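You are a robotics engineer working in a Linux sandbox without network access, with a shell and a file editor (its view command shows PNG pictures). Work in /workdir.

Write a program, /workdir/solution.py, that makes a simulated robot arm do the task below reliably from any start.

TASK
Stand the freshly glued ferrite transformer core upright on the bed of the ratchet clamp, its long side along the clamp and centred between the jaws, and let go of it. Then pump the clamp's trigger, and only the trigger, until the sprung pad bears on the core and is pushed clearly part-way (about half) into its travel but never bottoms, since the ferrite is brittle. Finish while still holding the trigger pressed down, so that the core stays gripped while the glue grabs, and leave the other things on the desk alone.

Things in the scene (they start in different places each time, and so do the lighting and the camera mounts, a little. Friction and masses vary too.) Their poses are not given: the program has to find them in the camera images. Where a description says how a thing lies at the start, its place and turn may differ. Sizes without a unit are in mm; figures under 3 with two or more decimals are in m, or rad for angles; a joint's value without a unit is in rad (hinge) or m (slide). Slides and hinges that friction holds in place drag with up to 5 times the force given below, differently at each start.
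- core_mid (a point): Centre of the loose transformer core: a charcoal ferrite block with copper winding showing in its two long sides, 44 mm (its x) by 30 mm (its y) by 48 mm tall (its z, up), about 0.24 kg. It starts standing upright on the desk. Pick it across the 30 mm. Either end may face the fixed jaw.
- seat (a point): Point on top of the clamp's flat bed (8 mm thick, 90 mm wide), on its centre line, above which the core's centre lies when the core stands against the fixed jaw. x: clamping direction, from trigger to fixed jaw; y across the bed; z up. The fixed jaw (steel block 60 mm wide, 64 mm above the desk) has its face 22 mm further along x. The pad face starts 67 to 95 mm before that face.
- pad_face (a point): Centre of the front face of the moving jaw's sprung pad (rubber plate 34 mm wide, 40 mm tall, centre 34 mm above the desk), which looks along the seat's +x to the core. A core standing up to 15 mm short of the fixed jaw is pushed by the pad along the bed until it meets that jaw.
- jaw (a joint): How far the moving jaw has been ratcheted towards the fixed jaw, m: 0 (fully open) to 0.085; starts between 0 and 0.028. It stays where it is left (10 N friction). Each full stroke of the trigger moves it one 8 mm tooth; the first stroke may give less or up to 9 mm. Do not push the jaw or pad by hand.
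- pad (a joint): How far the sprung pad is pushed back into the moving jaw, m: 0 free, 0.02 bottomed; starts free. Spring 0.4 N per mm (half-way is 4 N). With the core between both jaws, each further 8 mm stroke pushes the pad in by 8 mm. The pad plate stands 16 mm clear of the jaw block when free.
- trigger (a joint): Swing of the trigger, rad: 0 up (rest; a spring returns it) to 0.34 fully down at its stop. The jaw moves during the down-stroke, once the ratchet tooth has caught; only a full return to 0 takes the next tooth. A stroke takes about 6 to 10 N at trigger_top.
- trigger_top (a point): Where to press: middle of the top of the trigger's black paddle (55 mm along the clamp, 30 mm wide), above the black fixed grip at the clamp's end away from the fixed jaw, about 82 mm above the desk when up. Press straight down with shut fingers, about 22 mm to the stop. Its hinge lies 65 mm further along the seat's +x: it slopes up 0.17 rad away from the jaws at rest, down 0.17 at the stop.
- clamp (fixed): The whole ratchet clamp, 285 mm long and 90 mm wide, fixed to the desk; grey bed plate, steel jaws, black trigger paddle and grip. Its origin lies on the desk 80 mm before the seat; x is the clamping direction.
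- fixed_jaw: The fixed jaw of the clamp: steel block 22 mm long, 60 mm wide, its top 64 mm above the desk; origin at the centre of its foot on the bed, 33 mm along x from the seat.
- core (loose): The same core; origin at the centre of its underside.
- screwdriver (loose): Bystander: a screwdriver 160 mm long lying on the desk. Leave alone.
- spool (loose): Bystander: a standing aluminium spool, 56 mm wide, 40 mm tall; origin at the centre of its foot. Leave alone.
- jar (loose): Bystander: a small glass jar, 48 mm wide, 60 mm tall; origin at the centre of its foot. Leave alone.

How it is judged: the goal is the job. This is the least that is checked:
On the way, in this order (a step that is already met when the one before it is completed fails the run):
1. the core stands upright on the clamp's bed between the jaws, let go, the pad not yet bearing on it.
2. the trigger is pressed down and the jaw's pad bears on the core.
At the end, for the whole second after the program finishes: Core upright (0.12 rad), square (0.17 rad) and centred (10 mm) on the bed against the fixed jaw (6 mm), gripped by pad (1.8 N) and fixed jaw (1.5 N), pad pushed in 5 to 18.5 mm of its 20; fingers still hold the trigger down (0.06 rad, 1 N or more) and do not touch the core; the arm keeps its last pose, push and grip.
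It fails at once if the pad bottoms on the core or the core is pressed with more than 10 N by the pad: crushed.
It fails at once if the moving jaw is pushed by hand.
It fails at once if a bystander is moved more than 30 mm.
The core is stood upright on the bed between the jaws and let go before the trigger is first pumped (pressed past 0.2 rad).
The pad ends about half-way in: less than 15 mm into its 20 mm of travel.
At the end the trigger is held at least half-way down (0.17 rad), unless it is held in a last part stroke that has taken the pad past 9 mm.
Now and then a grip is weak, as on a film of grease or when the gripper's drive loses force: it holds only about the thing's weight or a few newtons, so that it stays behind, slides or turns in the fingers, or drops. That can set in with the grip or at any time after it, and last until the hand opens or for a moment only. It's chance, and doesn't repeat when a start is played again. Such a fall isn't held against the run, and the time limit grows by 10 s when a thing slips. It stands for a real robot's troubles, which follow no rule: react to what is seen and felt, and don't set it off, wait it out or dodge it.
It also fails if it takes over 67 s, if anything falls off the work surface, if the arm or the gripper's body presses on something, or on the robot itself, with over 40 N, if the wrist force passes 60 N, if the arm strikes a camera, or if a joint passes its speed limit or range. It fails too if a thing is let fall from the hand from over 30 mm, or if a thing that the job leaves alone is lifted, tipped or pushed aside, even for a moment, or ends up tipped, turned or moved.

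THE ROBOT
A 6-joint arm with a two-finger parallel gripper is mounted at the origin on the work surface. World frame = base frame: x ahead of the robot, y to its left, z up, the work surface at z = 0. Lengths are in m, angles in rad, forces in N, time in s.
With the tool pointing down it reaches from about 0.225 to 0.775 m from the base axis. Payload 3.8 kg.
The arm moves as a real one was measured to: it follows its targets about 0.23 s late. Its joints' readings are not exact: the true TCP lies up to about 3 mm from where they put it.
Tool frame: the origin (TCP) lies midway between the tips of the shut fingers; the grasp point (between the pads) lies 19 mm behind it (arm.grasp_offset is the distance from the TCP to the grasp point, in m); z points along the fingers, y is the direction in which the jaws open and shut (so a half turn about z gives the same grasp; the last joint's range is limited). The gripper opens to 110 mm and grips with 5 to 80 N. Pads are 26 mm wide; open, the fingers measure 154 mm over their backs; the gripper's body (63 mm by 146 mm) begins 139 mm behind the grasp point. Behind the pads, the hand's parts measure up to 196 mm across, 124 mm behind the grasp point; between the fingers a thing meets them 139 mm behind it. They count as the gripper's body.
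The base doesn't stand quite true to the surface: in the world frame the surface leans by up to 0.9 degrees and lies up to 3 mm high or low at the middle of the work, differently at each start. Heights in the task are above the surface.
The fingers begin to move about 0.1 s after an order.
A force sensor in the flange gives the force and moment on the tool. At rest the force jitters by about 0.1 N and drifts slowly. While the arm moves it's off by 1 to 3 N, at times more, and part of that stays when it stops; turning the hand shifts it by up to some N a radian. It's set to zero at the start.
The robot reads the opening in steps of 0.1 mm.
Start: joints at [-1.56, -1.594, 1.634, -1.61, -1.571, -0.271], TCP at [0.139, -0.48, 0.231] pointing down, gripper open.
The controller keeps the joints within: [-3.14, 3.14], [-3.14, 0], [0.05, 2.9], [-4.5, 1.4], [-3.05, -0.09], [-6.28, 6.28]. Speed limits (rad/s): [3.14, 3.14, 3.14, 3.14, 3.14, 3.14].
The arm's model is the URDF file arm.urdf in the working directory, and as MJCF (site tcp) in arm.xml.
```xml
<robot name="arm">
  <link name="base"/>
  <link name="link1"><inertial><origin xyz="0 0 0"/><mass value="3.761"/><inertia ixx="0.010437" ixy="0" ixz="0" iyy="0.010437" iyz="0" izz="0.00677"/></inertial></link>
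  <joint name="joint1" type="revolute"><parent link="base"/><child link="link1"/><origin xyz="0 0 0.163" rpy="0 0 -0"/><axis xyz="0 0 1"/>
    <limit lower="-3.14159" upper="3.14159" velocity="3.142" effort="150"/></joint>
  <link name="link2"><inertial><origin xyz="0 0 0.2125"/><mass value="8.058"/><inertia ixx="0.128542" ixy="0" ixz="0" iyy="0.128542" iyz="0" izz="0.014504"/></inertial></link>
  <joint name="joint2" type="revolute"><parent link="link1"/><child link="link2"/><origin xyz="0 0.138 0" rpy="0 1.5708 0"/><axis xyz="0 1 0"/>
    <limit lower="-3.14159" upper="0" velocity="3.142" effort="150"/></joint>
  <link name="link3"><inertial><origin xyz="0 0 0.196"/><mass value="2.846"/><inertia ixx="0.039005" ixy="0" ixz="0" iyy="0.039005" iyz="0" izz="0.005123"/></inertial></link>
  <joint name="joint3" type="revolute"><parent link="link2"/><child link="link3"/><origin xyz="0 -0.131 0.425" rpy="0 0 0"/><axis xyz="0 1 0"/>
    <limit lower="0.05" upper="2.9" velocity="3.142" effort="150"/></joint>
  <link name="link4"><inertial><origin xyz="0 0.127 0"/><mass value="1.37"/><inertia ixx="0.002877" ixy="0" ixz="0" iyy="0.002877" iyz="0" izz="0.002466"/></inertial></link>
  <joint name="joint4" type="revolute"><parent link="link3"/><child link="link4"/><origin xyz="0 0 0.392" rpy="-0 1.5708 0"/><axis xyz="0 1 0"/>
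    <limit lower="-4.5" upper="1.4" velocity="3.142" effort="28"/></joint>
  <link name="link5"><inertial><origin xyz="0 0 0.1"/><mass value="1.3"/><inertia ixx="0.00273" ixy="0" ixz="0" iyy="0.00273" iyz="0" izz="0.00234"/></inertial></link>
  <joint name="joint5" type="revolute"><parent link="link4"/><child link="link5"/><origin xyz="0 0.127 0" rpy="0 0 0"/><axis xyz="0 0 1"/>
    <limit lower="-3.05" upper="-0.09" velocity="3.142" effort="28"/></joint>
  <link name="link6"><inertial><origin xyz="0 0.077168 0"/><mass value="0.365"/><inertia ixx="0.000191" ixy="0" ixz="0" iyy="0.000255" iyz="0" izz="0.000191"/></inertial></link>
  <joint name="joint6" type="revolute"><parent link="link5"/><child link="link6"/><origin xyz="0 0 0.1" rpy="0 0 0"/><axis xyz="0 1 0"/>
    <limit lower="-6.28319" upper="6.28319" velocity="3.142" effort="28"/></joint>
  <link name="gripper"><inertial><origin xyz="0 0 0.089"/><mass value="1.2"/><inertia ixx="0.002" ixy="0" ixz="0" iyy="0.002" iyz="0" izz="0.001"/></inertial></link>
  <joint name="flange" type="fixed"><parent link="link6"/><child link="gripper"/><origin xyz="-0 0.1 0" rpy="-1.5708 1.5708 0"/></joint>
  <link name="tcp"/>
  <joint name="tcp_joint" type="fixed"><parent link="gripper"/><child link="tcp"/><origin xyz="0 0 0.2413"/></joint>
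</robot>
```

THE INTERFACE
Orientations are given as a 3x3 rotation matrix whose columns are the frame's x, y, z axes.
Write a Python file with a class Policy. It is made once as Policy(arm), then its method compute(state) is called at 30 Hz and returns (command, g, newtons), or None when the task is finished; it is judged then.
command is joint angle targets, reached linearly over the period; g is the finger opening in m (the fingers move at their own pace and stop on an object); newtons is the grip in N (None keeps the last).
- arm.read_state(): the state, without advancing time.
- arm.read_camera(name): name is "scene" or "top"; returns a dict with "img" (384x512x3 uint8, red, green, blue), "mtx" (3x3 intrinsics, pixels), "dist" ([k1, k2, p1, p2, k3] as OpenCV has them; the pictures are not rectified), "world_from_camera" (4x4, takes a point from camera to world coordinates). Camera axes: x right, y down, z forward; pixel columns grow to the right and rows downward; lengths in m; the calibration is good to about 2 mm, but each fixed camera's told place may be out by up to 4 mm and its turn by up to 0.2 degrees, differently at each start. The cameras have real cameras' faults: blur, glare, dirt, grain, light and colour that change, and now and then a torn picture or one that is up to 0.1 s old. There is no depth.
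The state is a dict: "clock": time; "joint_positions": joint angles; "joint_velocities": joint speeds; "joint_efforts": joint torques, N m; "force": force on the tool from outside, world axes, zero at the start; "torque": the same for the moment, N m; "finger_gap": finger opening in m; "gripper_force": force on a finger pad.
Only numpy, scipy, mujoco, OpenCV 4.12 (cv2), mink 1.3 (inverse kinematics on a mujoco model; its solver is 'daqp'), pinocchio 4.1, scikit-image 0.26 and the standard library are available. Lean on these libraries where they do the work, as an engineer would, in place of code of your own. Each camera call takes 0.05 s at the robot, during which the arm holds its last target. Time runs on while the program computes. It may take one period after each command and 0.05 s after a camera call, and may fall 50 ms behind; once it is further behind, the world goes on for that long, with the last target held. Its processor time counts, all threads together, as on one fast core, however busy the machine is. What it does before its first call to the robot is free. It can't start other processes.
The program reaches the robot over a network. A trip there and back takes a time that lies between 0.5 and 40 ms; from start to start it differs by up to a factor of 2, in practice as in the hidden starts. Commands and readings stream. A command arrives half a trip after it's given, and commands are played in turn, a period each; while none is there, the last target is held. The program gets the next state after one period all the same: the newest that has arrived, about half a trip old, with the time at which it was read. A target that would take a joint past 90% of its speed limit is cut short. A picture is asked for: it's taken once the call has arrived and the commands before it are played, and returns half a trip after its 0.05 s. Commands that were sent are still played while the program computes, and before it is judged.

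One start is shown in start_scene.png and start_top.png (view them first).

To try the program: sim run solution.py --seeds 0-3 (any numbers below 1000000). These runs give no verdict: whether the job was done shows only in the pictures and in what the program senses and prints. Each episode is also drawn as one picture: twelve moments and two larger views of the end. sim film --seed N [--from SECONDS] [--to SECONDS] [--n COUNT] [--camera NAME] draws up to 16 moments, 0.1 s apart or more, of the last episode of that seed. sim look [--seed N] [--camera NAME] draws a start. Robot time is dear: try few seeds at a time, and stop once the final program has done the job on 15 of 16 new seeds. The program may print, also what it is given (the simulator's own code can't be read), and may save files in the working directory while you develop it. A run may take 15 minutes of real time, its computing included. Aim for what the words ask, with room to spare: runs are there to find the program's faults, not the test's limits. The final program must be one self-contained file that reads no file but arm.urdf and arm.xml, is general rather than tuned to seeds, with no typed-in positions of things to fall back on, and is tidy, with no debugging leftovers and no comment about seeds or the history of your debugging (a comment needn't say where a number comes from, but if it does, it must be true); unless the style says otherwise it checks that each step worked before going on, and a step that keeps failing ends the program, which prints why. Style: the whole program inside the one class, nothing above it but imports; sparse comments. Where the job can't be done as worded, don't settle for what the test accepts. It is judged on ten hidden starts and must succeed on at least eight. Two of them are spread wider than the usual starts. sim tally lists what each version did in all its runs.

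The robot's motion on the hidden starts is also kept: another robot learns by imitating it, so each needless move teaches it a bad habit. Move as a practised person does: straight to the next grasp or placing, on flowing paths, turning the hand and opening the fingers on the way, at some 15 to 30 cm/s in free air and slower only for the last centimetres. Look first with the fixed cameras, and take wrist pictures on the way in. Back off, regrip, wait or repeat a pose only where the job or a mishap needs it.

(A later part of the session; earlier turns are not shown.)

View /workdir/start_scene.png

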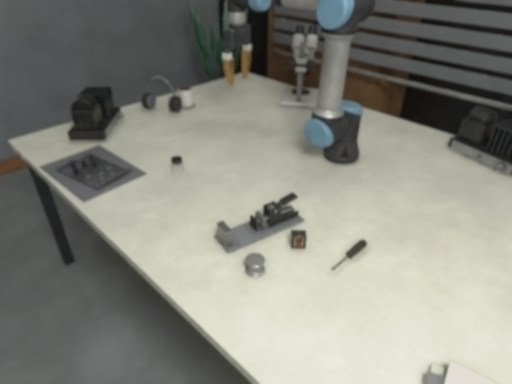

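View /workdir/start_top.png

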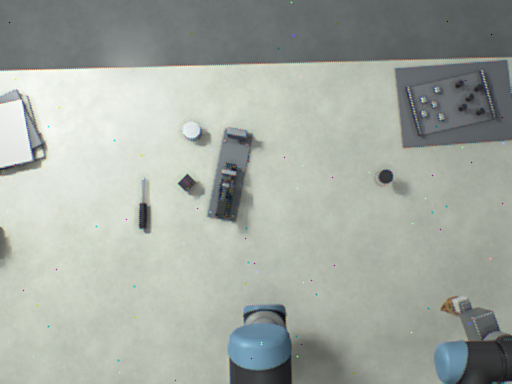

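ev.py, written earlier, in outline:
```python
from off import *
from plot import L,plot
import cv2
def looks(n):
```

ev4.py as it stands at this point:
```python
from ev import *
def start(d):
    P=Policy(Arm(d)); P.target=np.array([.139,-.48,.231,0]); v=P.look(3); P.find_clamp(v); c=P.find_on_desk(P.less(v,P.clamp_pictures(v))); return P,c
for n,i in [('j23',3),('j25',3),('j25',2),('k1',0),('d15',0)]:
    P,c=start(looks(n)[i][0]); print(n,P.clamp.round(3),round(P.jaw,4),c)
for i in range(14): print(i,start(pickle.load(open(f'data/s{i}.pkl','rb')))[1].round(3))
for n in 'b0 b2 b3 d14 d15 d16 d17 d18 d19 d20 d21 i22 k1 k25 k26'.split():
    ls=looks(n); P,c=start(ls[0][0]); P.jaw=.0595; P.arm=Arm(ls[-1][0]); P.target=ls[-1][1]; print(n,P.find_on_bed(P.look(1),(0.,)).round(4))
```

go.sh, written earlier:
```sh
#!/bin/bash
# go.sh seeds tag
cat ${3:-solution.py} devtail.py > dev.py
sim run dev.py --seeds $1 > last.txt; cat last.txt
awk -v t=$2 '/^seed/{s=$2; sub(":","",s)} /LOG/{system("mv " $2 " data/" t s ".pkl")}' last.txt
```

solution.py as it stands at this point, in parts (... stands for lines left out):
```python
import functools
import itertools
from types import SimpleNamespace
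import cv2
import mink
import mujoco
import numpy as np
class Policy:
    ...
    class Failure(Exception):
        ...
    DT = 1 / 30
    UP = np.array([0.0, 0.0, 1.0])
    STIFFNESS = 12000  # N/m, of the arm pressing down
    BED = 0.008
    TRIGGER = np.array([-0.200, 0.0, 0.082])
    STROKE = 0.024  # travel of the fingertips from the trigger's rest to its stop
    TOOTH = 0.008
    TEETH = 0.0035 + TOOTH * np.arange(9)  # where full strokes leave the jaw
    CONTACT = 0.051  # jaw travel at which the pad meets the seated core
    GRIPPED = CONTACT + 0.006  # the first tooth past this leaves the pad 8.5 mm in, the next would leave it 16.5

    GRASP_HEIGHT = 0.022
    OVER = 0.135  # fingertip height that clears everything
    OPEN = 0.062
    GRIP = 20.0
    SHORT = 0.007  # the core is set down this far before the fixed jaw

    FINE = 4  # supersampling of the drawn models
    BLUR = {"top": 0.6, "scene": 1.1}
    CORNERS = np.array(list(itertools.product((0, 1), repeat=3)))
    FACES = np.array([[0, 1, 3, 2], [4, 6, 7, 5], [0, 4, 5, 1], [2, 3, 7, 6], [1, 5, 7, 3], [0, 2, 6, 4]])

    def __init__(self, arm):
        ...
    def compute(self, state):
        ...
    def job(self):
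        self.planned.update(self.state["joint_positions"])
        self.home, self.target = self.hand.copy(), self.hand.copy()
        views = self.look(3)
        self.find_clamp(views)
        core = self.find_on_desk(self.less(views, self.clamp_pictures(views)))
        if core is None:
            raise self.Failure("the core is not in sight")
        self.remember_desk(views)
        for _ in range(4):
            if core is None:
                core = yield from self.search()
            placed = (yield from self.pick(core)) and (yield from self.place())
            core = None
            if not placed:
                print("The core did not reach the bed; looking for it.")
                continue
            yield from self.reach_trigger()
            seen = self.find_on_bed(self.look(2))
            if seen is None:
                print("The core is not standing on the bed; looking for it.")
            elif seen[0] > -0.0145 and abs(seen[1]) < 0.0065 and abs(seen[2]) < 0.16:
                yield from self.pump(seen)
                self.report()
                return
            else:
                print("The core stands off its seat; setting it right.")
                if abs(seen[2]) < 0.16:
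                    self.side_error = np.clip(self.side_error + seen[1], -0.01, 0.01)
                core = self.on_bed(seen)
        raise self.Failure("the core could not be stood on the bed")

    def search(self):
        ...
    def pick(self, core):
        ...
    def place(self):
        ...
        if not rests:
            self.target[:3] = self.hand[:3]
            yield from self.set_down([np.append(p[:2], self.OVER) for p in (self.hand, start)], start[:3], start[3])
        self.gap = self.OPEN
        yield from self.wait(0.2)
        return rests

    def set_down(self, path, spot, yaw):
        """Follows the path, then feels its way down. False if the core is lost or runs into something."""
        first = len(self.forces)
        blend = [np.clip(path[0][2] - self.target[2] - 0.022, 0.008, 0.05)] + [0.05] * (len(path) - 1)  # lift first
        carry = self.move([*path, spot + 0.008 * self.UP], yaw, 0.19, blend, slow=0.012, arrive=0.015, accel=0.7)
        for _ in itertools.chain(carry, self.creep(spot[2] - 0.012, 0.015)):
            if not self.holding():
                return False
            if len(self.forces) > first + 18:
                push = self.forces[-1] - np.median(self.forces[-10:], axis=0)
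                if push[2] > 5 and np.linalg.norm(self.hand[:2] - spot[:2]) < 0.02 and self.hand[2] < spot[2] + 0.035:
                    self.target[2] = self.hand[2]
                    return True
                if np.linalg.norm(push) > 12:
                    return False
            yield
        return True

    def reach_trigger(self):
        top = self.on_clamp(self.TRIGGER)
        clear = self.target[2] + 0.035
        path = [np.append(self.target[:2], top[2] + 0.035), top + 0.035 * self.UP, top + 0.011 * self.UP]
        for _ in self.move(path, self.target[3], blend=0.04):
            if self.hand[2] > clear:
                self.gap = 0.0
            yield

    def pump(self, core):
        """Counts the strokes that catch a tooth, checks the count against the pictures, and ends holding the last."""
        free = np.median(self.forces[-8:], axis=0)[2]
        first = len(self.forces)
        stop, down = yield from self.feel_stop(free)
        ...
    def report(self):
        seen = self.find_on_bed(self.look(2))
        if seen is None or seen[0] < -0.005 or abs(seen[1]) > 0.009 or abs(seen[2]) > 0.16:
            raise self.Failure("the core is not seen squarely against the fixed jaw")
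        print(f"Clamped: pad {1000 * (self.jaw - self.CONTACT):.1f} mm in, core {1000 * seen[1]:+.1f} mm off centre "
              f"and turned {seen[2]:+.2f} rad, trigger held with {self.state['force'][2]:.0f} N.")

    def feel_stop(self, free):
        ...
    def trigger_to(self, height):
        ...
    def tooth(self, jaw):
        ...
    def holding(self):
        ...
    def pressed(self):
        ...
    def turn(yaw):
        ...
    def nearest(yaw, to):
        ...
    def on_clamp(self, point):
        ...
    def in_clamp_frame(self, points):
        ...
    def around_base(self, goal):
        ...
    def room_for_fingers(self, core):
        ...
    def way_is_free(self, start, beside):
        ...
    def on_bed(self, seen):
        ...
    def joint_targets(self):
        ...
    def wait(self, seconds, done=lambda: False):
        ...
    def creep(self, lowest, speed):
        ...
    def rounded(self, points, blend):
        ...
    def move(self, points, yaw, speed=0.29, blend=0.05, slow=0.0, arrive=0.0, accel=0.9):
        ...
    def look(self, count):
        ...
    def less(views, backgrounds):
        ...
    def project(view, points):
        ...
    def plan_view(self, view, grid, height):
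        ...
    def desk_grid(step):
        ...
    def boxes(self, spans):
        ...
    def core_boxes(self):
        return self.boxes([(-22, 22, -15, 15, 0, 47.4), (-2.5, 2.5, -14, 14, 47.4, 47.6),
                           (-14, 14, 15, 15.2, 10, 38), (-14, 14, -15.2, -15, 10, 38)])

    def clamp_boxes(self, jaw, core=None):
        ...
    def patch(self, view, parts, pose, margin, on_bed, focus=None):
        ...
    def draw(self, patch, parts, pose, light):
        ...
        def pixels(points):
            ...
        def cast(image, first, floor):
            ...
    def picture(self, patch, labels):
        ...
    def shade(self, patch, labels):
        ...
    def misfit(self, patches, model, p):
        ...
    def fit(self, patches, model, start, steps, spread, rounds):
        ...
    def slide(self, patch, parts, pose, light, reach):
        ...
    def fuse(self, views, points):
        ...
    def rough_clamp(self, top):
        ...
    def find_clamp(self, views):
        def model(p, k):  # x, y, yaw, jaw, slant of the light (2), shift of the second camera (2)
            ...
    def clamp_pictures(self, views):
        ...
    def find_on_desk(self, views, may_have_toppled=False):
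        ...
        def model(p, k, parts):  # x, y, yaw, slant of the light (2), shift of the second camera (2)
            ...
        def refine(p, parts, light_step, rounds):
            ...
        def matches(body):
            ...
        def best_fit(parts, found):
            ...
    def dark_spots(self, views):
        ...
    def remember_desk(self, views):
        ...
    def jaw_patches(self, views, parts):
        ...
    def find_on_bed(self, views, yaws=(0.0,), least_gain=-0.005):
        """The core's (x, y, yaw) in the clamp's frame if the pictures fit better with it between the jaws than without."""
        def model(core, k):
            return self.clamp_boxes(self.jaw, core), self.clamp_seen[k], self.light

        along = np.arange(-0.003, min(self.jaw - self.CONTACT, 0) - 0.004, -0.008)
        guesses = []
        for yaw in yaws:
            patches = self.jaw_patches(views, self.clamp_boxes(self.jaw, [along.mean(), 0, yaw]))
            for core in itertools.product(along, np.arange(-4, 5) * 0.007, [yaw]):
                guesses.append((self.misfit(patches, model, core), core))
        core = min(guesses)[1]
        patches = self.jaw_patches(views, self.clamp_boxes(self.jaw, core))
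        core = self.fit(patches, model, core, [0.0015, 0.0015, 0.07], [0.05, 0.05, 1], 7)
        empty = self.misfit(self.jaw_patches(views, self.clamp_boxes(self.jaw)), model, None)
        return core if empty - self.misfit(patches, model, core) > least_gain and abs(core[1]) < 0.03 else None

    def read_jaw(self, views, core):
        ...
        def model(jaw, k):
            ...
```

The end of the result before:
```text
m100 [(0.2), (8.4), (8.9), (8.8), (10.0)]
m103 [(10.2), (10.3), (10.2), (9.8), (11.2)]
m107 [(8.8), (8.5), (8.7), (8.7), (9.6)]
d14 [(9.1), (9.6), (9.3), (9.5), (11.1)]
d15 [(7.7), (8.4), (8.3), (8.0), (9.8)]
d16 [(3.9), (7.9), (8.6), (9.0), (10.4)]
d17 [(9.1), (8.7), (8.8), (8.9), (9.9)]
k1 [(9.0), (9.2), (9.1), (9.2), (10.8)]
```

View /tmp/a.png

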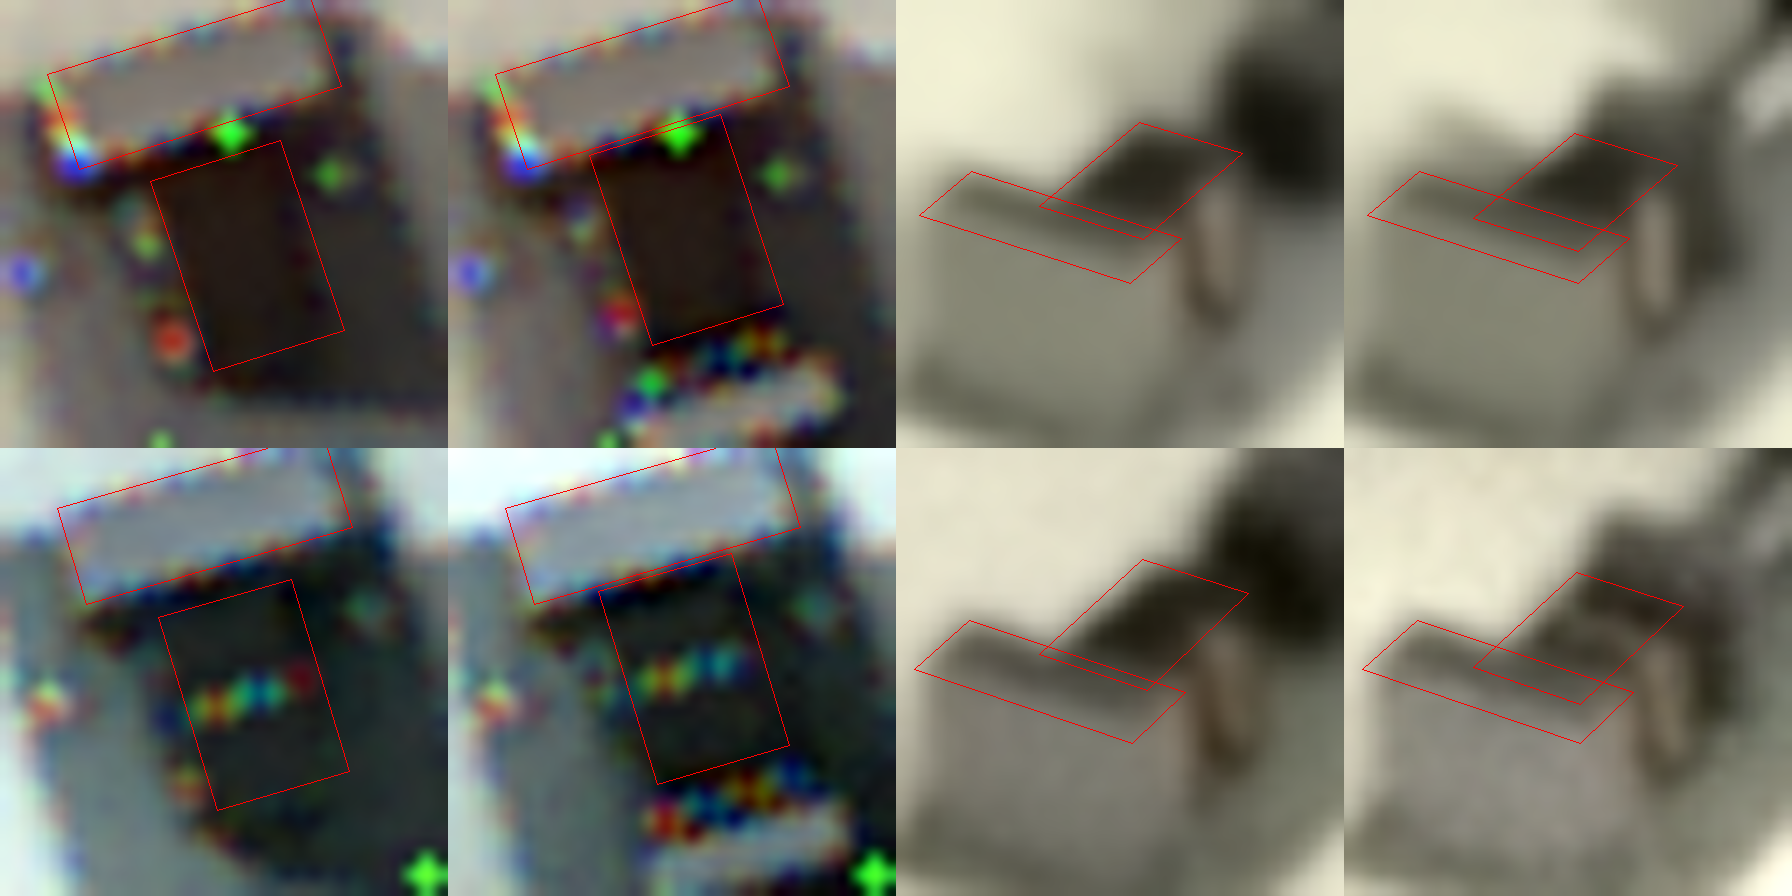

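```bash
cd /workdir; cat > ev5.py <<'E'
from ev import *
from multiprocessing import Pool
NS='b0 b2 b3 d14 d15 d16 d17 d18 d19 d20 d21 i22 k1 k25 k26 m100 m103 m107'.split()
def dec(L): return [b for (x0,x1,z0,z1) in L for b in ((x0,x1,15,15.2,z0,z1),(x0,x1,-15.2,-15,z0,z1))]
body=[(-22,22,-15,15,0,47.4),(-2.5,2.5,-14,14,47.4,47.6)]
V=dict(old=body+dec([(-14,14,10,38)]),wide=body+dec([(-16,16,7,41)]),fl=body+dec([(-15,-8,7,41),(8,15,7,41),(-8,8,7,41)]),
 fl2=[(-21.5,21.5,-14.3,14.3,0,47.4),body[1]]+[b for (x0,x1,z0,z1) in [(-15,-8,7,41),(8,15,7,41),(-8,8,7,41)] for b in ((x0,x1,14.3,14.5,z0,z1),(x0,x1,-14.5,-14.3,z0,z1))])
def one(n):
    ls=looks(n); P=Policy(Arm(ls[0][0])); P.target=np.array([.139,-.48,.231,0]); P.find_clamp(P.look(3)); j=P.jaw; out=[]
    for k,sp in V.items():
        P.core_boxes=lambda:P.boxes(sp); r=[]
        for l,jj in ((ls[2 if n=='i22' else 1],j),(ls[-1],.0595)):
            P.jaw=jj; P.arm=Arm(l[0]); P.target=l[1]; r+=list(P.find_on_bed(P.look(2),least_gain=-9))
        out.append(r)
    return out
with Pool(4) as p: R=np.array(p.map(one,NS))
for i,k in enumerate(V): print(k,'yaw pre',R[:,i,2].std().round(3),abs(R[:,i,2]).max().round(3),'end',R[:,i,5].std().round(3),abs(R[:,i,5]).max().round(3),'x end',(R[:,i,3].mean()*1e3).round(1),(R[:,i,3].std()*1e3).round(1),'x pre',(R[:,i,0].mean()*1e3).round(1),'dy',((R[:,i,4]-R[:,i,1]).std()*1e3).round(1))
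E
export OMP_NUM_THREADS=1 OPENBLAS_NUM_THREADS=1; python3 ev5.py
```

```text
old yaw pre 0.04 0.102 end 0.063 0.248 x end -1.2 1.8 x pre -8.9 dy 2.9
wide yaw pre 0.037 0.094 end 0.063 0.249 x end -1.1 1.5 x pre -8.8 dy 2.9
fl yaw pre 0.039 0.09 end 0.05 0.164 x end -0.6 1.5 x pre -8.8 dy 3.0
fl2 yaw pre 0.041 0.114 end 0.071 0.237 x end -0.9 1.6 x pre -9.2 dy 3.0
```

```bash
cd /workdir; python3 - <<'E'
s=open('solution.py').read()
def rep(a,b,n=1):
    global s
    assert s.count(a)==n,(a,s.count(a)); s=s.replace(a,b)
rep("""        return self.boxes([(-22, 22, -15, 15, 0, 47.4), (-2.5, 2.5, -14, 14, 47.4, 47.6),
                           (-14, 14, 15, 15.2, 10, 38), (-14, 14, -15.2, -15, 10, 38)])
""",'''        """The block, the band over its top, and the winding between its flanges on both sides."""
        sides = [(*x, *y, 7, 41) for x in ((-15, -8), (8, 15), (-8, 8)) for y in ((15, 15.2), (-15.2, -15))]
        return self.boxes([(-22, 22, -15, 15, 0, 47.4), (-2.5, 2.5, -14, 14, 47.4, 47.6), *sides])
''')
rep("SHORT = 0.007 ","SHORT = 0.0055 ")
rep("seen[0] > -0.0145","seen[0] > -0.015")
rep("seen[0] < -0.005 or abs(seen[1]) > 0.009 or abs(seen[2]) > 0.16","seen[0] < -0.006 or abs(seen[1]) > 0.009")
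rep("is not seen squarely against","is not seen centred against")
a=s.index("    def set_down("); b=s.index("    def reach_trigger")
s=s[:a]+'''    def set_down(self, path, spot, yaw):
        """Follows the path, then feels its way down. False if the core is lost or runs into something."""
        felt_from = len(self.forces) + 18
        lowest = spot[2] - 0.012
        blend = [np.clip(path[0][2] - self.target[2] - 0.022, 0.008, 0.05)] + [0.05] * (len(path) - 1)  # lift first
        carry = self.move([*path, spot + 0.008 * self.UP], yaw, 0.19, blend, slow=0.012, arrive=0.015, accel=0.7)
        motion = itertools.chain(carry, self.creep(lowest, 0.015))
        axis = self.turn(self.clamp[3])[:, 0]
        while next(motion, "done") != "done":
            if not self.holding():
                return False
            if len(self.forces) > felt_from:
                push = self.forces[-1] - np.median(self.forces[-10:], axis=0)
                in_gap = np.linalg.norm(self.hand[:2] - spot[:2]) < 0.02 and self.hand[2] < spot[2] + 0.035
                if in_gap and -push @ axis > max(5, push[2]):  # brushing the fixed jaw: give way
                    self.target[:3] = self.hand[:3] - 0.002 * axis
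                    motion = self.creep(lowest, 0.015)
                    felt_from = len(self.forces) + 12
                elif in_gap and push[2] > 5:
                    self.target[2] = self.hand[2]
                    return True
                elif np.linalg.norm(push) > 12:
                    return False
            yield
        return True

'''+s[b:]
rep("                    motion = self.creep(lowest, 0.015)\n","                    motion = itertools.chain(self.wait(0.3), self.creep(lowest, 0.015))\n")
open('solution.py','w').write(s)
E
(export OMP_NUM_THREADS=1 OPENBLAS_NUM_THREADS=1; python3 ev4.py | head -19 | tr '\n' ';')
(cat solution.py spy.py; echo "    SHORT = -0.004") > /tmp/spy.py; ./go.sh 20,103 n /tmp/spy.py | grep -v "LOG\|printed\|drawn"; python3 plot.py n20 5 11
```

View /tmp/p.png

```text
j23 [ 0.65  -0.16  -0.    -0.301] 0.0002 [ 0.64395364 -0.07740811 -0.0001771   2.66165358];j25 [ 0.61  -0.281 -0.    -0.082] 0.0098 [ 0.59817855 -0.19853918 -0.00058197 -0.1108447 ];j25 [ 0.609 -0.282 -0.    -0.089] 0.0111 [ 0.55963941 -0.10729475 -0.00039367  2.72594759];k1 [ 0.675  0.09  -0.001  0.364] 0.0228 [ 0.47904215  0.16192578 -0.00068228  0.73765949];d15 [ 0.612 -0.069 -0.001 -0.36 ] 0.0092 [ 0.51901314  0.12545928 -0.00090037  1.52028961];0 [0.563 0.305 0.001 2.807];1 [ 0.479  0.162 -0.001  0.74 ];2 [0.494 0.29  0.    0.122];3 [ 0.329  0.26  -0.001  2.05 ];4 [0.5   0.318 0.001 1.914];5 [0.532 0.295 0.    2.687];6 [0.534 0.251 0.    1.835];7 [0.455 0.356 0.    1.433];8 [ 0.51   0.234 -0.001  2.739];9 [ 0.568  0.277 -0.     0.082];10 [ 0.437  0.211 -0.     2.678];11 [ 0.382  0.333 -0.001  1.954];12 [ 0.562  0.174 -0.     0.714];13 [0.465 0.38  0.001 0.175];seed 20: ran (25.85 s, 0.57 s of it while the program computed)
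  peaks (forces smoothed over 0.04 s; joint_speed as a share of its limit): {'wrist_N': 21.37, 'joint_speed': 0.31}
    The core did not reach the bed; looking for it.
    bed [-0.0007 -0.0004  0.0034] [ 0.667 -0.061 -0.     0.021] [-0.001   0.0058  0.      0.    ]
    bed [ 0.0011 -0.0011  0.037 ] [ 0.667 -0.061 -0.     0.021] [-0.001   0.0058  0.      0.    ]
    Clamped: pad 8.5 mm in, core -1.1 mm off centre and turned +0.04 rad, trigger held with 15 N.
seed 103: ran (20.32 s, 0.42 s of it while the program computed)
  peaks (forces smoothed over 0.04 s; joint_speed as a share of its limit): {'wrist_N': 21.81, 'joint_speed': 0.6}
    bed [-0.0022 -0.0003 -0.1579] [ 0.583 -0.139 -0.     0.296] [0.0043 0.0002 0.     0.    ]
    bed [-0.0028 -0.0014 -0.2054] [ 0.583 -0.139 -0.     0.296] [0.0043 0.0002 0.     0.    ]
    Clamped: pad 8.5 mm in, core -1.4 mm off centre and turned -0.21 rad, trigger held with 15 N.
2 run
```

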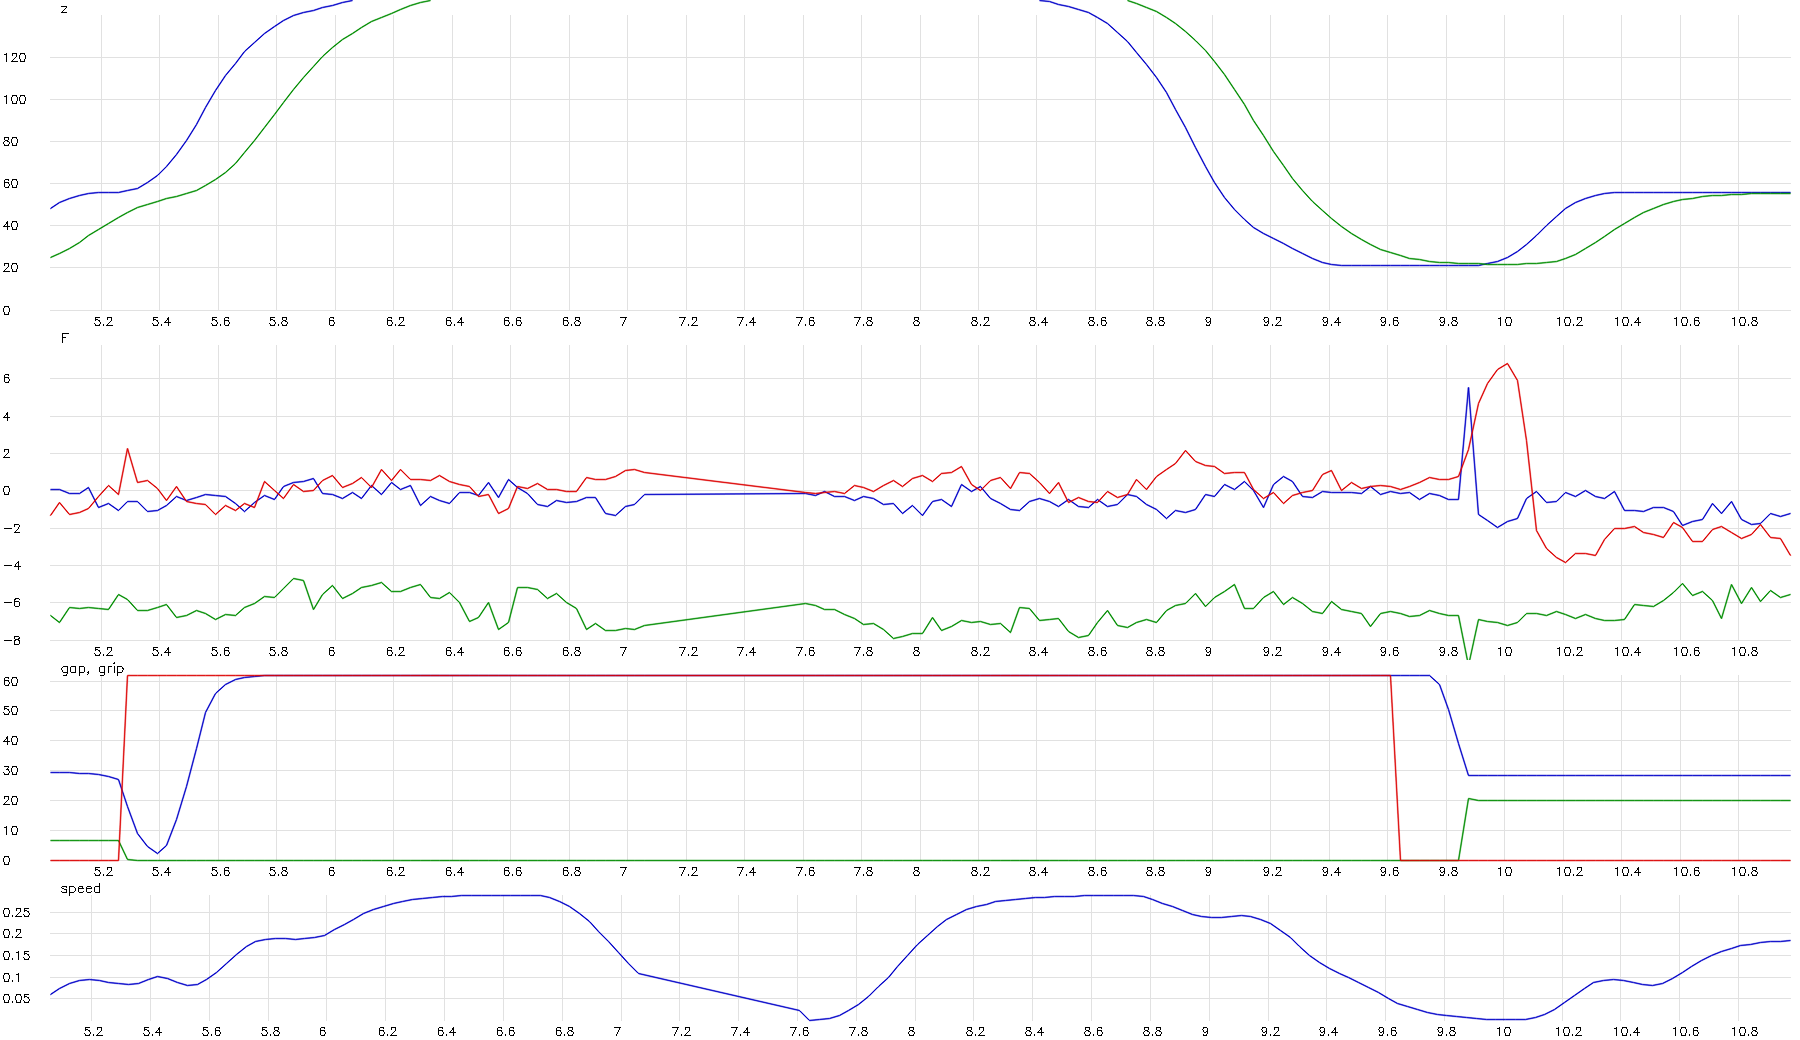

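```bash
cd /workdir; cat > ev6.py <<'E'
from ev import *
from multiprocessing import Pool
NS='n103 m103 d14 k1 m107 k26 b0 b2 b3 d15 d16 d17 d18 d19 d20 d21 k25 m100'.split()
def one(n):
    ls=looks(n); P=Policy(Arm(ls[0][0])); P.target=np.array([.139,-.48,.231,0]); P.find_clamp(P.look(3)); j=P.jaw; out=[]
    for l,jj in ((ls[1],j),(ls[-1],.0595)):
        P.jaw=jj; P.arm=Arm(l[0]); P.target=l[1]; vs=P.look(2); c=P.find_on_bed(vs,least_gain=-9); r=[c[2]]; c[2]=0
        for ks,ls_ in (([0],0),([1],0),([0,1],.05),([0],.05)):
            model=lambda p,k:(P.clamp_boxes(jj,p[:3]),P.clamp_seen[ks[k]],p[3:])
            pts=[P.jaw_patches(vs,P.clamp_boxes(jj,c))[k] for k in ks]
            r.append(P.fit(pts,model,np.r_[c,P.light],[.0015,.0015,.07,ls_,ls_],[.05,.05,1,.2,.2],7)[2])
        out+=r
    return out
with Pool(4) as p: R=np.array(p.map(one,NS))
print('both top scene both+light top+light'); print(R.round(2)); print(np.sqrt((R**2).mean(0)).round(3))
E
export OMP_NUM_THREADS=1 OPENBLAS_NUM_THREADS=1; python3 ev6.py; python3 plot.py n103 5 9
```

View /tmp/p.png

```text
both top scene both+light top+light
[[-0.16 -0.09 -0.1  -0.17 -0.15 -0.21 -0.02 -0.35 -0.17 -0.01]
 [-0.09 -0.06 -0.07 -0.06 -0.06 -0.16 -0.08 -0.34 -0.15 -0.04]
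 [-0.07 -0.07 -0.07 -0.07 -0.05 -0.06 -0.04 -0.06 -0.08 -0.05]
 [-0.03  0.01 -0.04  0.01  0.07 -0.04 -0.02 -0.07  0.07 -0.  ]
 [-0.03 -0.05 -0.02 -0.04 -0.05 -0.05 -0.06 -0.01 -0.03 -0.06]
 [ 0.02  0.02 -0.04 -0.03 -0.04 -0.07 -0.02 -0.08 -0.05 -0.03]
 [ 0.01 -0.    0.02  0.02  0.01  0.01 -0.01  0.04  0.01 -0.01]
 [ 0.05  0.02  0.03  0.05  0.02 -0.03 -0.06  0.01 -0.03 -0.05]
 [-0.03  0.02 -0.01 -0.03  0.01  0.09  0.02  0.03  0.03  0.  ]
 [ 0.02 -0.01  0.02  0.03 -0.02 -0.03 -0.05 -0.02 -0.03 -0.02]
 [-0.03  0.   -0.03 -0.04 -0.02 -0.01  0.08 -0.05  0.    0.07]
 [ 0.   -0.06  0.03  0.   -0.06  0.01  0.06 -0.06  0.    0.07]
 [-0.01 -0.05  0.03 -0.01 -0.04 -0.04 -0.01 -0.03 -0.02 -0.04]
 [ 0.06  0.04  0.08  0.06  0.04  0.01  0.    0.02  0.01 -0.  ]
 [-0.01  0.02  0.   -0.01  0.02 -0.01  0.01 -0.02  0.01  0.02]
 [ 0.03  0.04  0.05  0.05  0.06  0.01  0.03  0.    0.02  0.05]
 [ 0.04 -0.    0.07  0.04 -0.02  0.01 -0.02  0.04 -0.    0.01]
 [ 0.    0.04 -0.05  0.01  0.04  0.01  0.   -0.04  0.02  0.  ]]
[0.053 0.042 0.05  0.055 0.052 0.073 0.041 0.121 0.062 0.039]
```

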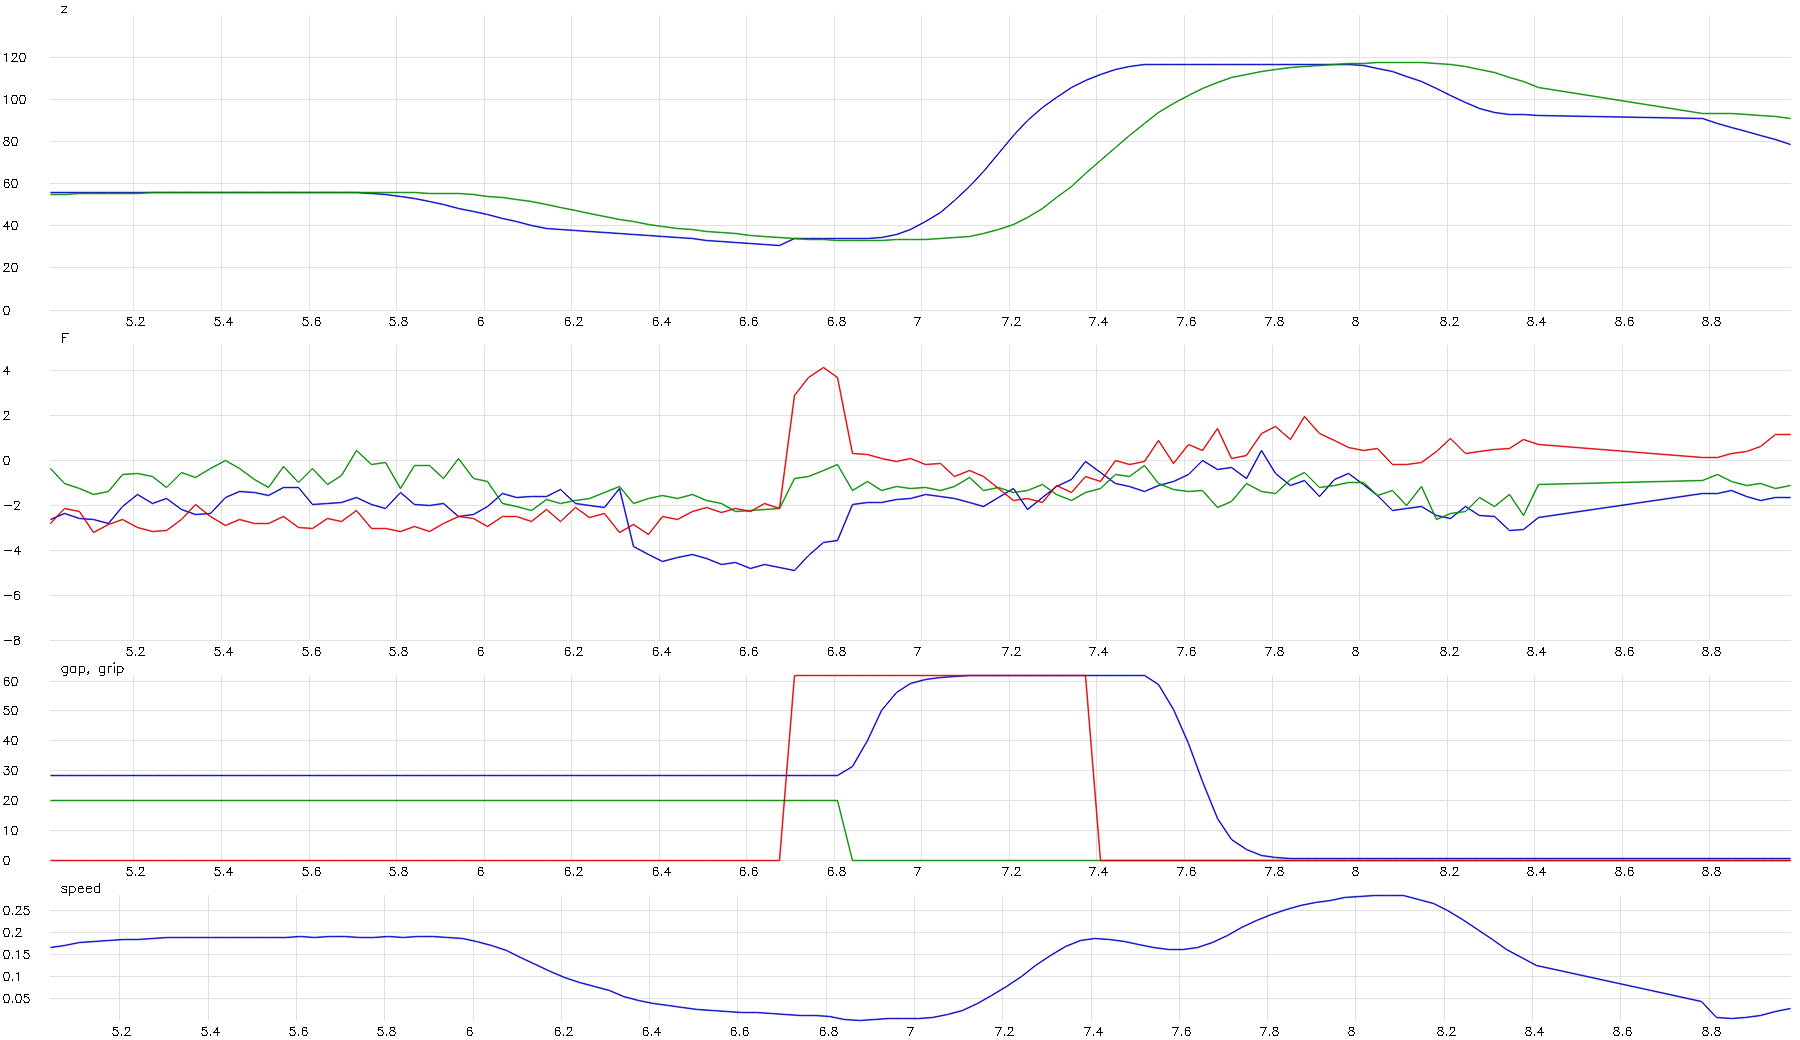

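```bash
cd /workdir; python3 - <<'E'
s=open('solution.py').read()
a="        core = self.fit(patches, model, core, [0.0015, 0.0015, 0.07], [0.05, 0.05, 1], 7)\n"
assert a in s
s=s.replace(a,"""        core = self.fit(patches[:1], model, core, [0.0015, 0.0015, 0.07], [0.05, 0.05, 1], 6)  # yaw from above only
        core = self.fit(patches, model, core, [0.0015, 0.0015, 0], [0.05, 0.05, 1], 4)
""")
s=s.replace("abs(seen[2]) < 0.16","abs(seen[2]) < 0.17")
open('solution.py','w').write(s)
E
export OMP_NUM_THREADS=1 OPENBLAS_NUM_THREADS=1; sed -i "s/ c\[2\]=0/ r+=[c[0]*1e3,c[1]*1e3]; out+=r; continue/" ev6.py; python3 ev6.py;  python3 plot.py n20 11 15
```

View /tmp/p.png

```text
both top scene both+light top+light
[[ -0.09  -1.55  -0.33  -0.02   0.6   -0.12]
 [ -0.06  -6.09   0.25  -0.07  -1.67  -0.36]
 [ -0.1   -6.63   2.41  -0.05  -0.7    1.42]
 [ -0.01  -6.43   2.72  -0.01   1.79   1.88]
 [ -0.05 -14.55  -5.14  -0.02  -4.03  -1.94]
 [  0.03  -5.01  10.6   -0.02  -1.31  -0.49]
 [  0.    -7.5   -2.25  -0.01   0.95  -2.83]
 [  0.02  -6.7    0.41  -0.06  -0.63  -0.09]
 [  0.04 -11.97  -6.05   0.03  -4.33  -6.33]
 [ -0.01  -9.09   0.37  -0.05  -0.37  -0.16]
 [ -0.   -13.5   -5.23   0.04   0.2   -6.12]
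 [ -0.05  -8.51  -1.29   0.04   0.69  -1.95]
 [ -0.04  -6.25  -1.51  -0.01  -1.26  -2.15]
 [  0.05  -7.83   2.92   0.     1.23   2.25]
 [  0.    -4.25  -5.28  -0.06   0.47  -5.54]
 [  0.04  -9.26   4.97   0.03  -4.26   4.89]
 [ -0.01  -8.83   2.65   0.01   1.01   1.48]
 [  0.05 -13.91  -5.72  -0.     1.18   0.05]]
[0.044 8.879 4.258 0.037 1.964 3.033]
```

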